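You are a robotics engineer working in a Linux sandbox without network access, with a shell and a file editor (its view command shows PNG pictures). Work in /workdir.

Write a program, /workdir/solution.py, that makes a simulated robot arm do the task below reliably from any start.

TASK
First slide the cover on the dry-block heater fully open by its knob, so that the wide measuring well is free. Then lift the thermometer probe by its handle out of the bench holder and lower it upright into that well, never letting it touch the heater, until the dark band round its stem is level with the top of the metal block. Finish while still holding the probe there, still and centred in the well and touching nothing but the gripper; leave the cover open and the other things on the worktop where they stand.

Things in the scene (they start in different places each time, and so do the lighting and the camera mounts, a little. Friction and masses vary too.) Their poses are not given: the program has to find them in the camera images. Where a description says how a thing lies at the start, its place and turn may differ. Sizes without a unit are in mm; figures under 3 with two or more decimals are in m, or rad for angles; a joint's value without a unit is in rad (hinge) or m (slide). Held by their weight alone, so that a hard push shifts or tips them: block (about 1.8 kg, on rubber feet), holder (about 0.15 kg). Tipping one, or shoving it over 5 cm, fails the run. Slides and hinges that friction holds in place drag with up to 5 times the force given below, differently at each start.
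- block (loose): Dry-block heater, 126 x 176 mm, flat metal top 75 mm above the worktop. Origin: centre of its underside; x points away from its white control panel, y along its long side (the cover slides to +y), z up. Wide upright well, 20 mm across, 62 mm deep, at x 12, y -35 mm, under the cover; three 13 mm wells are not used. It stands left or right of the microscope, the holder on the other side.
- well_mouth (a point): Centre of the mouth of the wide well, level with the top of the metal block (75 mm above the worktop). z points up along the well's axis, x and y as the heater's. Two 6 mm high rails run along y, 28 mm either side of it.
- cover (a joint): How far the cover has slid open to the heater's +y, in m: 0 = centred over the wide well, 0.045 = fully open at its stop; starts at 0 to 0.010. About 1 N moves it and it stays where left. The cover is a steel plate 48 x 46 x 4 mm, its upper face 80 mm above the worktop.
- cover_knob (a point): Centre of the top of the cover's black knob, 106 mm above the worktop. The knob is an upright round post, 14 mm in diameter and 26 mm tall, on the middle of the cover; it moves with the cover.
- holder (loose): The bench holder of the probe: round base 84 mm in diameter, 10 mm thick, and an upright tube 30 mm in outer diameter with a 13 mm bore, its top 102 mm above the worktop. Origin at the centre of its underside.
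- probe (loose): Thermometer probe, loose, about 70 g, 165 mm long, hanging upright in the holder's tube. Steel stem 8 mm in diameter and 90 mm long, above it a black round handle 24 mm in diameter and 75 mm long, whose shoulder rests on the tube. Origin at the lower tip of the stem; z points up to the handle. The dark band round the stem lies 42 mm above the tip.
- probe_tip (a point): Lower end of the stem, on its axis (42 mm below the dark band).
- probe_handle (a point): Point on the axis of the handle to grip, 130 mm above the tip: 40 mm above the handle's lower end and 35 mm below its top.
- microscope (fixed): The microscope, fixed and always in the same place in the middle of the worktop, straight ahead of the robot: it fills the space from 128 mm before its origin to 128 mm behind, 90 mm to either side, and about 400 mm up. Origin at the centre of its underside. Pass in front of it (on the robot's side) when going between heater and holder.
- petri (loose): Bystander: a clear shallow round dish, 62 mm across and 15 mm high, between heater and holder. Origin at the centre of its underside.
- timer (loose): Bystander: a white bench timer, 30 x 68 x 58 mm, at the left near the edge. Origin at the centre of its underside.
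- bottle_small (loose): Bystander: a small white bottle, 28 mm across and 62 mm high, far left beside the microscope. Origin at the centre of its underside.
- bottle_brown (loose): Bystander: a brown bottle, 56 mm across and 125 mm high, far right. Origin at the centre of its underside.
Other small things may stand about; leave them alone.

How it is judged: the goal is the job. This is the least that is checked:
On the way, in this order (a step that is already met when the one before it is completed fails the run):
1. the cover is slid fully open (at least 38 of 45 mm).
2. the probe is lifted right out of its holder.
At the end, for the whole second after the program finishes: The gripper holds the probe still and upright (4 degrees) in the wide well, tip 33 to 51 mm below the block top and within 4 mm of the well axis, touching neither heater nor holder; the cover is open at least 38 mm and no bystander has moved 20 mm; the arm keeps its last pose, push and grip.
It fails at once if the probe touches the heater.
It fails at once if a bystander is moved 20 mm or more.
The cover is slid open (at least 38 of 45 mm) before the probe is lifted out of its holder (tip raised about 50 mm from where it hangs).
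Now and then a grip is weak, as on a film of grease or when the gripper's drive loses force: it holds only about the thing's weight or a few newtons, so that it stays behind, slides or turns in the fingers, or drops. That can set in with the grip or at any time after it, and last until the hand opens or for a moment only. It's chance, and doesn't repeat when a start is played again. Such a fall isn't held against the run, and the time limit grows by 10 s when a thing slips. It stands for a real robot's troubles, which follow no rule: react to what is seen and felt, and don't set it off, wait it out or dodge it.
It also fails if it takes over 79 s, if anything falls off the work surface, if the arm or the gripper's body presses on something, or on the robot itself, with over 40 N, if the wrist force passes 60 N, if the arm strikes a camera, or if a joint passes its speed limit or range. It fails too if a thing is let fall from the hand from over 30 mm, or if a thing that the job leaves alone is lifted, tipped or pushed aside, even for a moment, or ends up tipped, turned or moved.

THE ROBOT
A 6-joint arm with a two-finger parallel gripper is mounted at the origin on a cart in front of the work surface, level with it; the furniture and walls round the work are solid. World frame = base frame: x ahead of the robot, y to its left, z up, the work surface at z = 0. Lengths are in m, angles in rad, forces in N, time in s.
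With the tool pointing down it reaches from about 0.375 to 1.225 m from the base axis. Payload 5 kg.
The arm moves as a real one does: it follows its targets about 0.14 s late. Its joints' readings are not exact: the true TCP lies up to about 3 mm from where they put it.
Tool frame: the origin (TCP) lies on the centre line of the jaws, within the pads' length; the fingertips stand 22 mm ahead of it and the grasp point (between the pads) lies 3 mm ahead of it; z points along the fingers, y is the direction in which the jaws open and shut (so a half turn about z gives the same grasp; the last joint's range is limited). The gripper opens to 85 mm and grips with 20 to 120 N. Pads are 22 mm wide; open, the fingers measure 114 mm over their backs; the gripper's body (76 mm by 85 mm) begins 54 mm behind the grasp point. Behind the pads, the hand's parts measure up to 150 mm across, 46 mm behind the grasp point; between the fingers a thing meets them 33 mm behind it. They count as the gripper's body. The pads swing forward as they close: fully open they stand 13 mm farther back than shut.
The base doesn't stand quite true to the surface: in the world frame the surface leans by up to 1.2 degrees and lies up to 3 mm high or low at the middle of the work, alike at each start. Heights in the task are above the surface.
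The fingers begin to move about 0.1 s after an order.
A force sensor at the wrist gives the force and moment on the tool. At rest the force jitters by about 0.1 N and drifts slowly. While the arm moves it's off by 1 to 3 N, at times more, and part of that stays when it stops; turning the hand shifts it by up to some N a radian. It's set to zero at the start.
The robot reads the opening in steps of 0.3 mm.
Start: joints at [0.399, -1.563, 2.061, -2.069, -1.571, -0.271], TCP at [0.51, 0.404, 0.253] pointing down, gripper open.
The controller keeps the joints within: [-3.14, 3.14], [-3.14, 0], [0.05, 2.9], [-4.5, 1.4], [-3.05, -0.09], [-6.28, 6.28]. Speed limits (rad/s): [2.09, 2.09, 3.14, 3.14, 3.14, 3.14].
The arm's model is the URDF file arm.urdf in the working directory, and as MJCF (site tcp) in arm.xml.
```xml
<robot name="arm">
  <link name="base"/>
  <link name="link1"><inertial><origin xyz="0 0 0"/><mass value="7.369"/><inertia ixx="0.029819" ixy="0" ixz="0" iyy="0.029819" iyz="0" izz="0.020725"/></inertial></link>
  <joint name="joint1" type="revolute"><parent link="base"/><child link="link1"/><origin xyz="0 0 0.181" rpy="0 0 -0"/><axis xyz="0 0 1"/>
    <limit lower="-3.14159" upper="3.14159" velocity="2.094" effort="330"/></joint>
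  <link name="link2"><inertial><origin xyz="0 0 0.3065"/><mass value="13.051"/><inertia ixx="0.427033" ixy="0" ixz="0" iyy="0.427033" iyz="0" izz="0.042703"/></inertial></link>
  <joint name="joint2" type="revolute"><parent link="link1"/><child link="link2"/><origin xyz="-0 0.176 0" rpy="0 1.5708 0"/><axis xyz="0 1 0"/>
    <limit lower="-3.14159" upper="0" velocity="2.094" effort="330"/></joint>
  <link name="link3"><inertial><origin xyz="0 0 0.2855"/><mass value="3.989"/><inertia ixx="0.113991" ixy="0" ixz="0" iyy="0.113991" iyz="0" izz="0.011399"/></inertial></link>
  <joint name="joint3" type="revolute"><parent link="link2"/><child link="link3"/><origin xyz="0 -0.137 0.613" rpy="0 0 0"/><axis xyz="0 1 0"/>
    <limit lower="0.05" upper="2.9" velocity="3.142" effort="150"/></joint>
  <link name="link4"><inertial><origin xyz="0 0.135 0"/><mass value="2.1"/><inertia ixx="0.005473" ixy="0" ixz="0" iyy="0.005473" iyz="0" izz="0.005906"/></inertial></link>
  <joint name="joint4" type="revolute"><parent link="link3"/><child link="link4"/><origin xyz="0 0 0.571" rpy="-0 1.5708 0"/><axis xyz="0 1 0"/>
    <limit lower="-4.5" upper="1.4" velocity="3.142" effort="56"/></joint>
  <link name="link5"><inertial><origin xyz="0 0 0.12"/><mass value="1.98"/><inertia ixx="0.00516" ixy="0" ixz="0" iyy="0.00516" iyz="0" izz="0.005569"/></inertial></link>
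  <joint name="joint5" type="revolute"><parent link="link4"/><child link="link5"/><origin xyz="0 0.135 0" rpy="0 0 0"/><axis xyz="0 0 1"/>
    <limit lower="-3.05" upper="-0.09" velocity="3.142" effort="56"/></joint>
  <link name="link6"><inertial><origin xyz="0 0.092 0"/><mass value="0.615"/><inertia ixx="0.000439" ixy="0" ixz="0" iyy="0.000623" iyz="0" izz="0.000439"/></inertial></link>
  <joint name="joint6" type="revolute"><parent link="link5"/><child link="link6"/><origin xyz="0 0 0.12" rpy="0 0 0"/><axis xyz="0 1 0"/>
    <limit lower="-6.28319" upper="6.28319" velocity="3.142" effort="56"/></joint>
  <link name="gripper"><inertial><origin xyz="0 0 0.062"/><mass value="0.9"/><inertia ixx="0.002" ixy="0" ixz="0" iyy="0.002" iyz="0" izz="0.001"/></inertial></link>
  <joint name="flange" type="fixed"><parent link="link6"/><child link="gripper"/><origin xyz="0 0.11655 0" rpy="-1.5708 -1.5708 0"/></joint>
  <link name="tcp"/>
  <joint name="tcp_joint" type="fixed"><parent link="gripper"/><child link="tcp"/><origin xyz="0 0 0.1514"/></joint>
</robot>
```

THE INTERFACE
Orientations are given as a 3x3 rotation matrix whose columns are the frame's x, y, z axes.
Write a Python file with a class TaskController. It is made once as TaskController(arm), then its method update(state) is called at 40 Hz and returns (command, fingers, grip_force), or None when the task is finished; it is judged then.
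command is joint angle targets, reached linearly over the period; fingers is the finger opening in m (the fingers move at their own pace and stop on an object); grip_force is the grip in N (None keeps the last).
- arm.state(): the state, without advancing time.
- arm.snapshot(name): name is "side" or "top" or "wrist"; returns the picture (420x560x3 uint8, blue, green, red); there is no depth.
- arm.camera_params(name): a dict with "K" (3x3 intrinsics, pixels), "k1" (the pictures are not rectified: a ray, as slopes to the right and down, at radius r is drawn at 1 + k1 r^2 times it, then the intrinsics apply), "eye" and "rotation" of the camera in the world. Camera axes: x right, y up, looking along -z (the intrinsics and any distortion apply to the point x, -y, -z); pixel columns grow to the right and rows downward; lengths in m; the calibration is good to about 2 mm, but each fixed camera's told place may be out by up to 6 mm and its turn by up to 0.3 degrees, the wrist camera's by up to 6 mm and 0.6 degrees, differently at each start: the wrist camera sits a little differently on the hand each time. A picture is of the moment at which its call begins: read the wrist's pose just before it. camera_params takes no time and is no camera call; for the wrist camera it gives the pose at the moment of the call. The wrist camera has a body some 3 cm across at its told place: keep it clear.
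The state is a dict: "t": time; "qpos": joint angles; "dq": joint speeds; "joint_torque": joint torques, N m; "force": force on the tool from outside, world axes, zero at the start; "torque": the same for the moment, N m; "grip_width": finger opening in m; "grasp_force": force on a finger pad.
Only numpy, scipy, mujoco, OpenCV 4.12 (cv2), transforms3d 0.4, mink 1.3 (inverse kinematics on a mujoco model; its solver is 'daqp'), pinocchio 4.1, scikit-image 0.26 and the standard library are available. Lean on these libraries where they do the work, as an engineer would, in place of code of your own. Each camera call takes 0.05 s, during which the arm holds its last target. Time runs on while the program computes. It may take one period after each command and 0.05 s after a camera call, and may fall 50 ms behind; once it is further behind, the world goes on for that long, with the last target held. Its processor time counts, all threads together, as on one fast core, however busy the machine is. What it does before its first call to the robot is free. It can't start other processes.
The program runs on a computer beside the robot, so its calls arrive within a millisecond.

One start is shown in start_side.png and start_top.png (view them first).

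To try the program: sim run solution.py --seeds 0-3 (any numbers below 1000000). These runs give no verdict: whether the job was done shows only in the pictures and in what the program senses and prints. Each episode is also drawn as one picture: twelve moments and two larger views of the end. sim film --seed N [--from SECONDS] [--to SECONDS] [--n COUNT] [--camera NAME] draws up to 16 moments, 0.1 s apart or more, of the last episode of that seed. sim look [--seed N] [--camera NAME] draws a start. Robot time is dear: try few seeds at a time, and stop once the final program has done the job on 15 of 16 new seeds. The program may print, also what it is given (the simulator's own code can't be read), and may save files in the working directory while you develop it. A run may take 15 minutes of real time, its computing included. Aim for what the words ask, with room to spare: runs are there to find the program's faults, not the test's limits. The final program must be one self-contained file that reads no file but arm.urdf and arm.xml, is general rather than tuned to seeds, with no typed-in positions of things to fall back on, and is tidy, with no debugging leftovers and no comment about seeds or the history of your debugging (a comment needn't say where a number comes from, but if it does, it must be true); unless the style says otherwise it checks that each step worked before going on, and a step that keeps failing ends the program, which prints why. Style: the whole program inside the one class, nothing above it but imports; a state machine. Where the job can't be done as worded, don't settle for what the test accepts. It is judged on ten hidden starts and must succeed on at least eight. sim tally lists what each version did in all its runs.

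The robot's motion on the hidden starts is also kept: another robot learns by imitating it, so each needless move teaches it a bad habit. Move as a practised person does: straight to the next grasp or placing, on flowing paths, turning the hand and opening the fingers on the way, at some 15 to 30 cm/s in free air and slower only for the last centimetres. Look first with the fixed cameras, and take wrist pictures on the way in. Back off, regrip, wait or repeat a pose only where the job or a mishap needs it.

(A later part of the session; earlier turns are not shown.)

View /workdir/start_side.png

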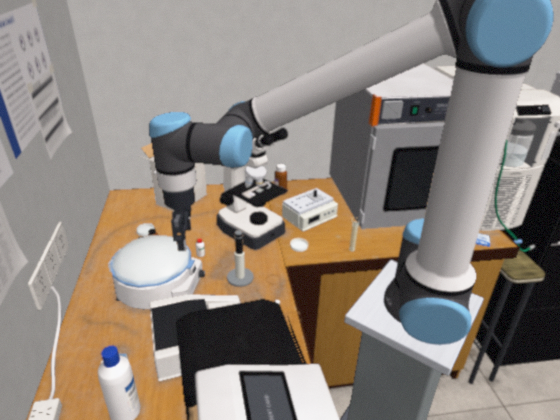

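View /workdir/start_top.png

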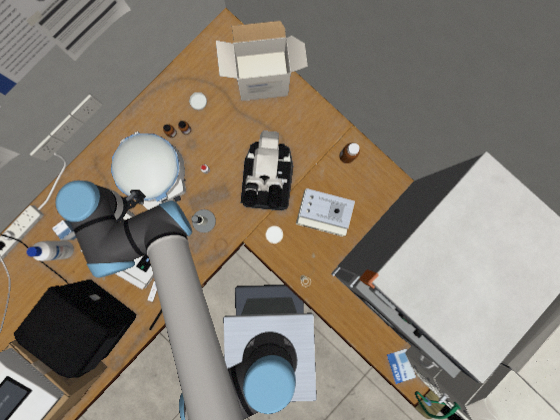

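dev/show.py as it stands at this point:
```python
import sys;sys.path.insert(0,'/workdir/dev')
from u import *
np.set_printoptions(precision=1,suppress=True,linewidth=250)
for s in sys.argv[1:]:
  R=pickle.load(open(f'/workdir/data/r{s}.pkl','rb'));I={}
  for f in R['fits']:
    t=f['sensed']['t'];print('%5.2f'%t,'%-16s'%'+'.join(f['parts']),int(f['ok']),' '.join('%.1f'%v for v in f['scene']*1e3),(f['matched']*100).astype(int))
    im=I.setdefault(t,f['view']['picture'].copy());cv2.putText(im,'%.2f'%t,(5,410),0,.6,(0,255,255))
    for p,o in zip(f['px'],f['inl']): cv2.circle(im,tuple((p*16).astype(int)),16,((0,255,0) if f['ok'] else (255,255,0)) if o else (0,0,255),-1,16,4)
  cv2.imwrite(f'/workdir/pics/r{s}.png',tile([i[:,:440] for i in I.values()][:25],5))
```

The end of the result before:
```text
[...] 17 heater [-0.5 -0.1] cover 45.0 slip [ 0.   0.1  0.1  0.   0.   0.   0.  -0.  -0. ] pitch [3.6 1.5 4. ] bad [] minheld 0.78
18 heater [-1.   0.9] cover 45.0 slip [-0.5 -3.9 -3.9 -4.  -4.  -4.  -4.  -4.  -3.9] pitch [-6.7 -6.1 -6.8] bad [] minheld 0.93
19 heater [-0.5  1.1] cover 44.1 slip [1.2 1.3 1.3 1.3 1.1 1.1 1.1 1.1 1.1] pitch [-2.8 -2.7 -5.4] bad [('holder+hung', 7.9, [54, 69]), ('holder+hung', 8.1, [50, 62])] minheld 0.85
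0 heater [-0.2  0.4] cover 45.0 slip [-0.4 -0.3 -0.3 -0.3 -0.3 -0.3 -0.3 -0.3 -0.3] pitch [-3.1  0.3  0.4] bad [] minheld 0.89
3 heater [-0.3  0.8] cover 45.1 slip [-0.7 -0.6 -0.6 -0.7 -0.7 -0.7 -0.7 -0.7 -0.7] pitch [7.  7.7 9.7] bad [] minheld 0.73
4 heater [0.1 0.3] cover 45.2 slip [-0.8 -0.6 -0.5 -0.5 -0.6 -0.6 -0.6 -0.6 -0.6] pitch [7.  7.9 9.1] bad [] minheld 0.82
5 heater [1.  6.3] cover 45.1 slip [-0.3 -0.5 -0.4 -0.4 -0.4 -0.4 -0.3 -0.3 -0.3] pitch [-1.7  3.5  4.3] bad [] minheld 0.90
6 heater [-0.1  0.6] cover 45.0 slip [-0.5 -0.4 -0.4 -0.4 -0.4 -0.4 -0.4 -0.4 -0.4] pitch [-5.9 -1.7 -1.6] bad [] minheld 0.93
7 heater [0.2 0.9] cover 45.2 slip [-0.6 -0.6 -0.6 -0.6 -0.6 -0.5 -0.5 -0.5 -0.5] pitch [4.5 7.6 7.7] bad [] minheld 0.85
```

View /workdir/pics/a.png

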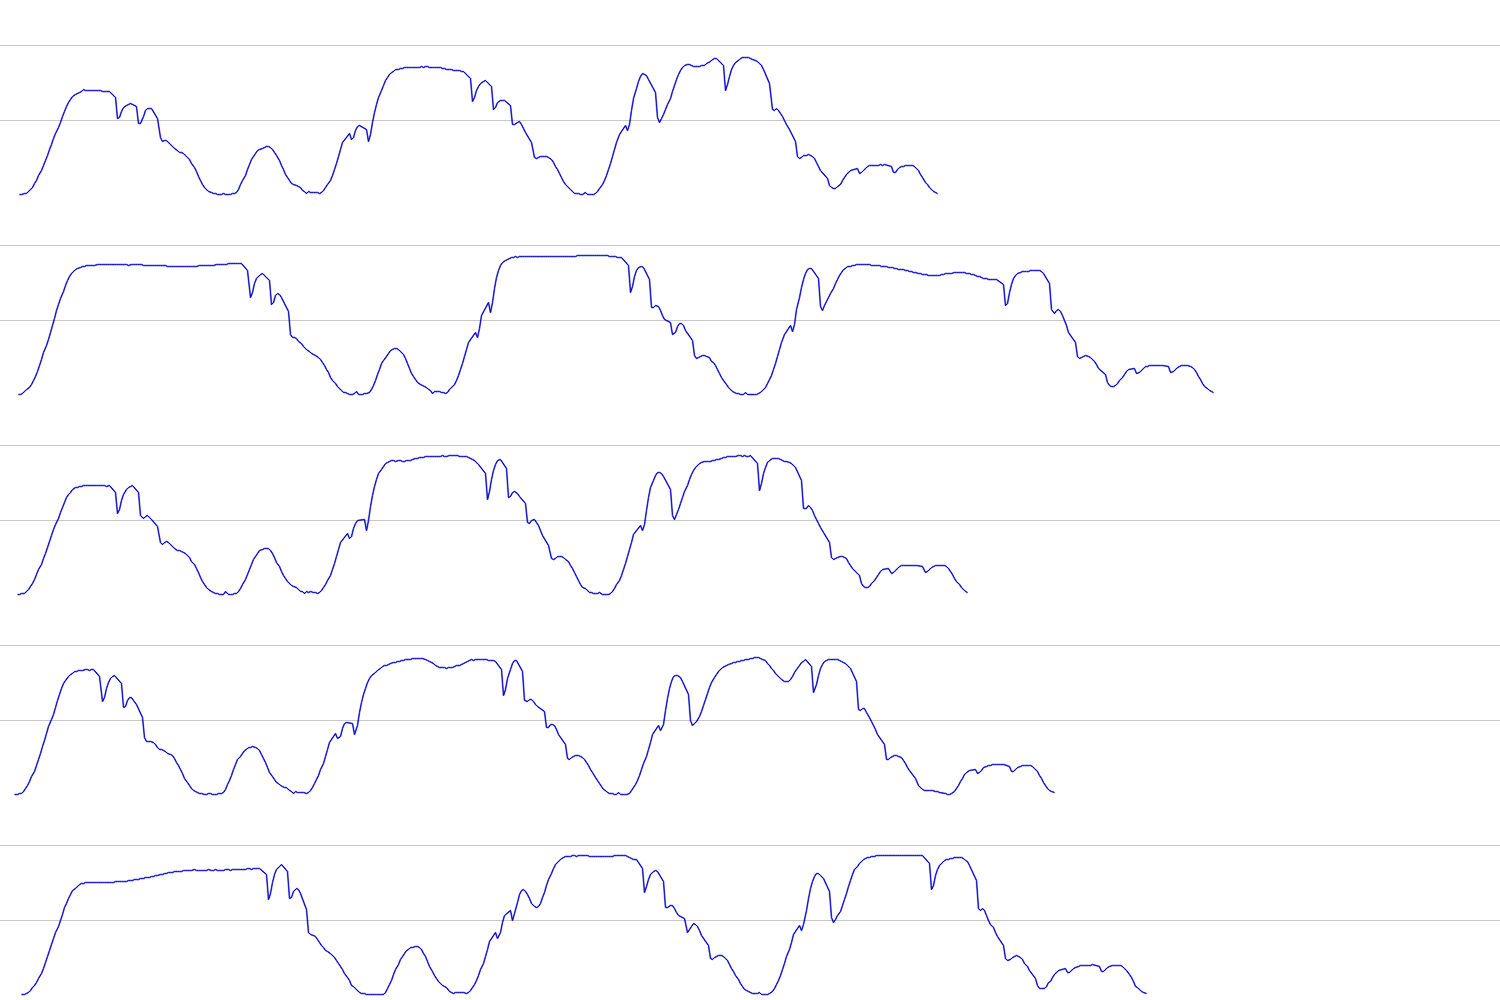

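```bash
cd /workdir; python3 dev/show.py 19 11 | cut -c1-170; python3 - <<'E'
import pickle,numpy as np
np.set_printoptions(precision=2,suppress=True,linewidth=250)
for s in range(20):
  try:R=pickle.load(open(f'/workdir/data/r{s}.pkl','rb'))
  except:continue
  t=[t for t,n in R['ev'] if n=='carry_probe']
  if t:
    g=np.array([(l[0]['grasp_force'],l[0]['grip_width']*1e3) for l in R['log'] if l[0]['t']>t[0]]);print(s,g.min(0),g.max(0),(g[:,0]<40).sum())
E
```

View /workdir/pics/r19.png

```text
 3.23 pads             1 2.5 1.5 -0.1 0.7 -0.8 0.0 0.0 0.0 550.2 -246.9 75.0 -244.3 5.0 514.0 237.0 0.0 0.0 0.0 0.0 0.0 0.0 0.0 0.0 [85]
 3.23 block+knob       1 2.5 1.8 0.3 -0.5 -0.5 1.8 9.2 -2.5 548.4 -253.6 73.3 -259.8 6.2 514.0 237.0 0.0 0.0 0.0 0.0 0.0 0.0 0.0 0.0 [ 93 100]
 3.48 pads             1 2.6 1.9 0.3 -0.4 -0.2 1.8 9.1 -2.4 548.4 -253.6 73.3 -260.1 6.2 514.0 237.0 0.0 0.0 0.0 0.0 0.0 0.0 0.0 0.0 [89]
 3.48 block+knob       1 2.4 2.1 0.6 -1.2 -1.3 3.2 11.8 0.1 547.6 -252.7 74.0 -257.9 6.3 514.0 237.0 0.0 0.0 0.0 0.0 0.0 0.0 0.0 0.0 [ 97 100]
 3.71 pads             1 2.5 2.1 0.6 -1.2 -1.0 3.3 11.7 0.3 547.5 -252.7 74.0 -258.1 6.3 514.0 237.0 0.0 0.0 0.0 0.0 0.0 0.0 0.0 0.0 [100]
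 3.71 block+knob       1 2.5 2.1 0.6 -0.6 -0.5 4.9 12.4 4.4 546.9 -252.5 73.9 -258.2 6.4 514.0 237.0 0.0 0.0 0.0 0.0 0.0 0.0 0.0 0.0 [94 97]
 5.88 block+knob       1 2.4 2.0 0.6 -1.2 -2.0 1.5 15.3 1.6 546.5 -251.3 74.6 -266.1 44.1 514.0 237.0 0.0 0.0 0.0 0.0 0.0 0.0 0.0 0.0 [78 81]
 6.06 block+knob       1 2.3 2.0 0.5 -1.3 -2.4 1.1 15.9 1.1 546.3 -251.4 74.5 -266.1 44.1 514.0 237.0 0.0 0.0 0.0 0.0 0.0 0.0 0.0 0.0 [80 76]
 7.88 pads             1 2.4 2.0 0.6 -1.2 -2.2 1.1 15.8 1.2 546.3 -251.4 74.5 -266.3 44.1 514.0 237.0 0.0 0.0 0.0 0.0 0.0 0.0 0.0 0.0 [85]
 7.88 holder+hung      0 2.4 2.1 0.5 -1.5 -2.1 1.4 15.7 1.5 546.3 -251.4 74.5 -266.0 44.1 511.2 238.1 1.7 0.7 0.1 0.0 0.0 0.0 0.0 0.0 [54 69]
 8.13 pads             1 2.4 2.0 0.6 -1.2 -2.0 1.1 15.7 1.3 546.2 -251.4 74.5 -266.4 44.1 514.0 237.0 0.0 0.0 0.0 0.0 0.0 0.0 0.0 0.0 [82]
 8.13 holder+hung      0 2.4 2.1 0.5 -1.5 -2.1 1.2 16.0 1.3 546.3 -251.4 74.5 -266.0 44.1 509.1 235.9 1.9 0.0 -1.0 0.0 0.0 0.0 0.0 0.0 [50 62]
 8.36 pads             1 2.4 2.0 0.6 -1.2 -1.9 1.1 15.7 1.3 546.2 -251.4 74.5 -266.5 44.1 514.0 237.0 0.0 0.0 0.0 0.0 0.0 0.0 0.0 0.0 [85]
 8.36 holder+hung      1 2.4 2.1 0.6 -1.4 -2.0 1.1 16.1 1.5 546.2 -251.4 74.5 -266.1 44.1 510.2 235.0 -1.1 1.0 -1.2 0.0 0.0 0.0 0.0 0.0 [78 58]
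 8.63 pads             1 2.4 2.1 0.5 -1.4 -1.8 1.1 16.1 1.5 546.2 -251.4 74.5 -266.2 44.1 510.2 235.0 -1.1 1.0 -1.2 0.0 0.0 0.0 0.0 0.0 [78]
 8.63 holder+hung      1 2.7 2.4 0.5 -2.5 0.9 4.8 11.5 2.9 546.0 -251.6 74.7 -267.3 44.1 509.4 232.9 -0.6 1.1 -0.9 0.0 0.0 0.0 0.0 0.0 [78 96]
 9.73 held             1 2.7 2.4 0.3 -2.6 0.9 5.2 11.1 2.9 546.1 -251.7 74.7 -267.2 44.1 509.5 232.7 -0.7 1.1 -0.9 0.2 0.1 1.2 -1.8 -6.8 [84]
10.08 held             1 2.7 2.5 0.3 -2.7 1.0 5.5 10.8 3.0 546.1 -251.7 74.7 -267.1 44.1 509.5 232.7 -0.7 1.1 -0.9 0.3 0.1 1.3 -4.5 -2.8 [92]
11.63 held             1 2.7 2.5 0.4 -2.7 1.1 5.5 10.8 3.0 546.1 -251.7 74.7 -267.1 44.1 509.4 232.7 -0.7 1.1 -0.9 0.2 0.2 1.3 -4.6 -4.8 [95]
11.63 block+well       1 2.7 2.5 0.3 -3.1 0.6 5.3 11.1 2.7 545.0 -252.1 74.7 -266.3 44.2 509.6 232.7 -0.7 1.1 -0.9 0.2 0.2 1.3 -5.0 -4.4 [78 75]
12.18 held             1 2.7 2.5 0.3 -3.1 0.6 5.4 11.1 2.7 545.0 -252.1 74.7 -266.3 44.2 509.5 232.7 -0.7 1.1 -0.9 0.2 0.2 1.3 -5.0 -5.6 [96]
12.18 block+knob+well  1 1.6 3.1 0.1 -5.8 -5.2 10.0 8.7 1.2 547.3 -251.8 75.0 -259.1 44.3 510.1 232.1 -0.8 1.1 -0.8 -0.1 0.2 1.1 -2.7 -2.9 [90 67 81]
12.48 held             1 1.6 3.1 0.1 -5.8 -5.2 10.0 8.7 1.2 547.3 -251.8 75.0 -259.1 44.3 510.1 232.1 -0.8 1.1 -0.8 -0.1 0.2 1.1 -2.8 -2.7 [96]
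12.48 block+knob+well  1 1.6 2.6 0.2 -2.6 -5.4 9.8 10.5 4.2 545.4 -250.3 74.3 -258.8 44.5 509.6 232.4 -0.8 1.1 -0.8 -0.1 0.2 1.1 -3.1 -5.9 [100 100 100]
12.86 held             1 1.6 2.6 0.2 -2.6 -5.4 9.8 10.5 4.2 545.4 -250.3 74.3 -258.8 44.5 509.5 232.4 -0.8 1.1 -0.8 -0.1 0.3 1.1 -3.1 -6.2 [95]
12.86 block+knob+well  1 1.7 2.6 0.2 -2.4 -4.8 10.0 10.6 5.3 545.4 -250.8 74.4 -258.4 44.7 509.5 232.4 -0.9 1.0 -0.8 -0.1 0.3 1.1 -2.6 -6.3 [ 97 100 100]
13.21 held             1 1.7 2.6 0.2 -2.4 -4.8 10.0 10.6 5.3 545.4 -250.8 74.4 -258.4 44.7 509.5 232.4 -0.9 1.0 -0.8 -0.1 0.3 1.1 -2.8 -7.8 [95]
13.21 block+knob+well  1 1.7 2.5 0.2 -2.1 -4.6 10.1 10.7 5.9 545.4 -251.1 74.2 -258.1 44.8 509.4 232.4 -0.9 1.0 -0.8 -0.1 0.3 1.1 -2.7 -8.1 [ 98 100 100]
13.61 held             1 1.7 2.5 0.2 -2.1 -4.6 10.1 10.7 5.9 545.4 -251.1 74.2 -258.1 44.8 509.4 232.4 -0.9 1.0 -0.8 -0.1 0.3 1.1 -2.8 -5.4 [96]
13.61 block+knob+well  1 1.8 2.5 0.3 -2.0 -4.3 10.2 10.4 6.3 545.4 -251.3 74.1 -258.1 44.9 509.3 232.3 -0.9 1.0 -0.8 -0.1 0.3 1.1 -2.6 -5.6 [ 98 100 100]
14.21 held             1 1.8 2.5 0.3 -2.0 -4.3 10.2 10.4 6.3 545.4 -251.3 74.1 -258.1 44.9 509.3 232.3 -0.9 1.0 -0.8 -0.1 0.2 1.1 -3.0 -5.2 [93]
14.21 block+knob+well  1 1.8 2.5 0.2 -2.1 -4.1 10.2 10.1 6.8 545.6 -251.5 74.7 -258.4 44.9 509.3 232.3 -0.9 1.0 -0.8 -0.1 0.2 1.1 -3.0 -5.1 [ 96 100 100]
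 1.10 pads             1 -2.0 4.3 0.6 1.8 0.9 -0.5 0.0 0.0 470.9 158.0 75.0 -279.3 5.0 427.0 -276.0 0.0 0.0 0.0 0.0 0.0 0.0 0.0 0.0 [75]
 1.10 block            1 -2.0 4.3 0.5 1.8 0.5 -0.8 0.1 3.1 475.0 159.5 74.5 -282.3 5.0 427.0 -276.0 0.0 0.0 0.0 0.0 0.0 0.0 0.0 0.0 [84]
 1.35 pads             1 -2.0 4.3 0.7 1.8 0.6 -0.7 0.2 3.1 475.1 159.6 74.7 -282.3 5.0 427.0 -276.0 0.0 0.0 0.0 0.0 0.0 0.0 0.0 0.0 [75]
 1.35 block+knob       1 -2.3 4.3 1.3 2.2 -1.9 -0.3 0.8 7.8 475.7 159.0 74.4 -280.3 2.5 427.0 -276.0 0.0 0.0 0.0 0.0 0.0 0.0 0.0 0.0 [85 89]
 1.60 pads             1 -2.3 4.3 1.3 2.2 -1.7 -0.0 0.9 8.0 475.7 159.0 74.5 -280.2 2.5 427.0 -276.0 0.0 0.0 0.0 0.0 0.0 0.0 0.0 0.0 [75]
 1.60 block+knob       1 -2.0 3.6 1.2 7.2 0.8 -0.1 2.8 9.3 475.3 159.9 73.4 -282.7 3.3 427.0 -276.0 0.0 0.0 0.0 0.0 0.0 0.0 0.0 0.0 [ 72 100]
 3.88 block+knob       1 -2.0 3.5 1.3 7.5 0.7 -0.1 4.1 8.7 474.7 161.6 74.0 -287.7 44.2 427.0 -276.0 0.0 0.0 0.0 0.0 0.0 0.0 0.0 0.0 [ 75 100]
 4.08 block+knob       1 -2.1 3.4 1.3 8.0 0.2 -0.5 3.4 8.2 474.5 161.7 74.4 -288.4 44.3 427.0 -276.0 0.0 0.0 0.0 0.0 0.0 0.0 0.0 0.0 [76 94]
 5.83 pads             1 -2.1 3.4 1.3 8.0 0.3 -0.3 3.5 8.3 474.5 161.7 74.4 -288.4 44.3 427.0 -276.0 0.0 0.0 0.0 0.0 0.0 0.0 0.0 0.0 [67]
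 5.83 holder+hung      1 -2.0 3.5 1.5 7.7 1.2 1.4 7.5 5.5 474.6 161.9 74.4 -286.9 44.2 437.3 -274.2 -1.9 -0.3 -0.6 0.0 0.0 0.0 0.0 0.0 [82 97]
 6.08 pads             1 -2.0 3.5 1.5 7.7 1.3 1.6 7.5 5.7 474.6 161.9 74.4 -286.8 44.2 437.3 -274.2 -1.9 -0.3 -0.6 0.0 0.0 0.0 0.0 0.0 [75]
 6.08 holder+hung      1 -2.3 3.3 1.4 8.9 -0.0 2.2 7.3 3.3 474.7 161.9 74.3 -285.0 44.3 437.8 -273.6 -2.3 -0.4 -0.7 0.0 0.0 0.0 0.0 0.0 [77 83]
 6.33 pads             1 -2.3 3.3 1.4 8.9 0.1 2.4 7.3 3.5 474.7 161.9 74.3 -284.9 44.3 437.7 -273.6 -2.3 -0.4 -0.7 0.0 0.0 0.0 0.0 0.0 [71]
 6.33 holder+hung      1 -1.9 3.1 1.9 10.8 2.0 3.1 7.7 4.6 474.7 162.3 74.7 -285.1 44.3 436.6 -271.8 -1.9 -0.5 -0.4 0.0 0.0 0.0 0.0 0.0 [79 87]
 6.58 pads             1 -1.9 3.1 1.9 10.7 2.1 3.3 7.7 4.8 474.7 162.3 74.7 -285.0 44.3 436.5 -271.8 -1.9 -0.5 -0.4 0.0 0.0 0.0 0.0 0.0 [82]
 6.58 holder+hung      1 -1.7 3.2 2.1 10.9 3.8 4.7 7.7 6.3 474.7 162.4 74.9 -284.5 44.3 435.5 -271.5 -2.1 -0.5 -0.6 0.0 0.0 0.0 0.0 0.0 [ 85 100]
 7.67 held             1 -1.7 3.1 2.0 11.0 3.7 4.4 7.7 6.1 474.7 162.4 74.8 -284.7 44.3 435.5 -271.6 -2.1 -0.5 -0.6 0.2 0.2 1.6 2.2 4.4 [86]
 8.03 held             1 -1.7 3.2 2.1 10.9 3.7 4.5 7.7 6.1 474.7 162.5 74.9 -284.7 44.3 435.6 -271.5 -2.1 -0.5 -0.6 0.0 0.2 1.5 2.6 -3.3 [88]
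 9.47 held             1 -1.7 3.2 2.2 10.9 3.8 4.5 7.7 6.2 474.7 162.5 74.9 -284.6 44.3 435.6 -271.4 -2.1 -0.5 -0.6 -0.0 0.2 1.5 1.1 -4.5 [94]
10.00 held             1 -1.7 3.2 2.2 10.9 3.8 4.6 7.7 6.2 474.7 162.5 74.9 -284.6 44.3 435.6 -271.4 -2.1 -0.5 -0.6 -0.1 0.2 1.5 0.5 -6.0 [94]
10.00 block+well       0 -1.7 3.4 2.1 9.8 4.4 5.9 6.9 7.6 476.5 164.4 75.0 -283.4 44.3 435.3 -271.6 -2.1 -0.5 -0.6 -0.1 0.2 1.4 1.9 -4.9 [90 20]
10.32 held             1 -1.7 3.2 2.2 10.9 3.8 4.6 7.7 6.2 474.8 162.5 75.0 -284.6 44.3 435.6 -271.4 -2.1 -0.5 -0.6 -0.1 0.3 1.5 1.3 -6.7 [91]
10.70 held             1 -1.7 3.2 2.2 10.9 3.8 4.6 7.7 6.3 474.8 162.5 75.0 -284.6 44.3 435.6 -271.4 -2.1 -0.5 -0.6 -0.1 0.3 1.5 0.9 -7.0 [94]
10.70 block+knob+well  1 -1.7 3.3 2.2 10.3 3.9 4.9 7.9 6.7 475.8 163.9 75.3 -284.6 44.2 435.5 -271.5 -2.1 -0.5 -0.5 -0.2 0.3 1.4 1.3 -6.5 [100 100 100]
11.05 held             1 -1.7 3.3 2.2 10.3 3.9 4.9 7.9 6.7 475.8 163.9 75.3 -284.6 44.2 435.5 -271.5 -2.1 -0.5 -0.5 -0.2 0.3 1.4 1.0 -6.2 [92]
11.05 block+knob+well  1 -1.7 3.3 2.2 10.2 3.9 4.9 8.2 6.8 475.8 163.9 75.6 -284.9 44.1 435.5 -271.5 -2.1 -0.5 -0.5 -0.2 0.3 1.4 0.9 -6.1 [100 100 100]
11.40 held             1 -1.7 3.3 2.2 10.2 3.9 4.9 8.2 6.8 475.8 163.9 75.6 -284.9 44.1 435.5 -271.5 -2.1 -0.5 -0.5 -0.2 0.3 1.4 0.8 -6.6 [92]
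11.40 block+knob+well  1 -1.7 3.3 2.2 10.2 3.9 4.8 8.2 6.9 475.8 164.1 75.4 -285.1 44.0 435.5 -271.5 -2.1 -0.5 -0.5 -0.2 0.3 1.4 0.7 -6.7 [100 100  97]
11.80 held             1 -1.7 3.3 2.2 10.2 3.9 4.8 8.2 6.9 475.8 164.1 75.4 -285.1 44.0 435.5 -271.5 -2.1 -0.5 -0.5 -0.1 0.3 1.5 0.4 -5.1 [93]
11.80 block+knob+well  1 -1.7 3.3 2.2 10.0 3.9 4.9 8.0 7.1 475.7 163.8 75.2 -285.1 44.0 435.4 -271.6 -2.1 -0.5 -0.5 -0.1 0.3 1.5 0.5 -4.9 [ 96 100  90]
12.40 held             1 -1.7 3.3 2.2 10.0 3.9 4.9 8.0 7.1 475.7 163.8 75.2 -285.1 44.0 435.4 -271.6 -2.1 -0.5 -0.5 -0.1 0.3 1.5 0.1 -4.0 [91]
12.40 block+knob+well  1 -1.7 3.4 2.1 9.2 4.0 5.2 7.6 7.6 475.6 163.3 75.6 -284.9 44.0 435.4 -271.7 -2.2 -0.5 -0.5 -0.1 0.3 1.5 0.4 -3.3 [100 100  80]
0 [28.47 22.66] [58.65 23.21] 143
1 [ 5.12 22.66] [58.71 23.75] 3
2 [58.5  22.66] [58.65 22.66] 0
3 [58.5  22.39] [58.69 22.39] 0
4 [58.49 22.66] [58.66 22.66] 0
5 [58.53 22.66] [58.66 22.66] 0
6 [58.64 22.66] [58.74 22.66] 0
7 [58.41 22.66] [58.69 22.66] 0
8 [19.25 22.66] [58.64 23.48] 142
9 [58.48 22.39] [58.69 22.39] 0
10 [58.5  22.66] [58.66 22.66] 0
11 [58.49 22.66] [58.65 22.66] 0
12 [58.51 22.66] [58.67 22.66] 0
13 [58.49 22.39] [58.64 22.39] 0
14 [58.48 22.66] [58.72 22.66] 0
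16 [58.45 22.66] [58.7  22.66] 0
17 [ 8.74 22.39] [58.69 23.75] 160
18 [ 4.77 22.66] [58.81 23.75] 4
19 [58.5  22.66] [58.64 22.66] 0
```

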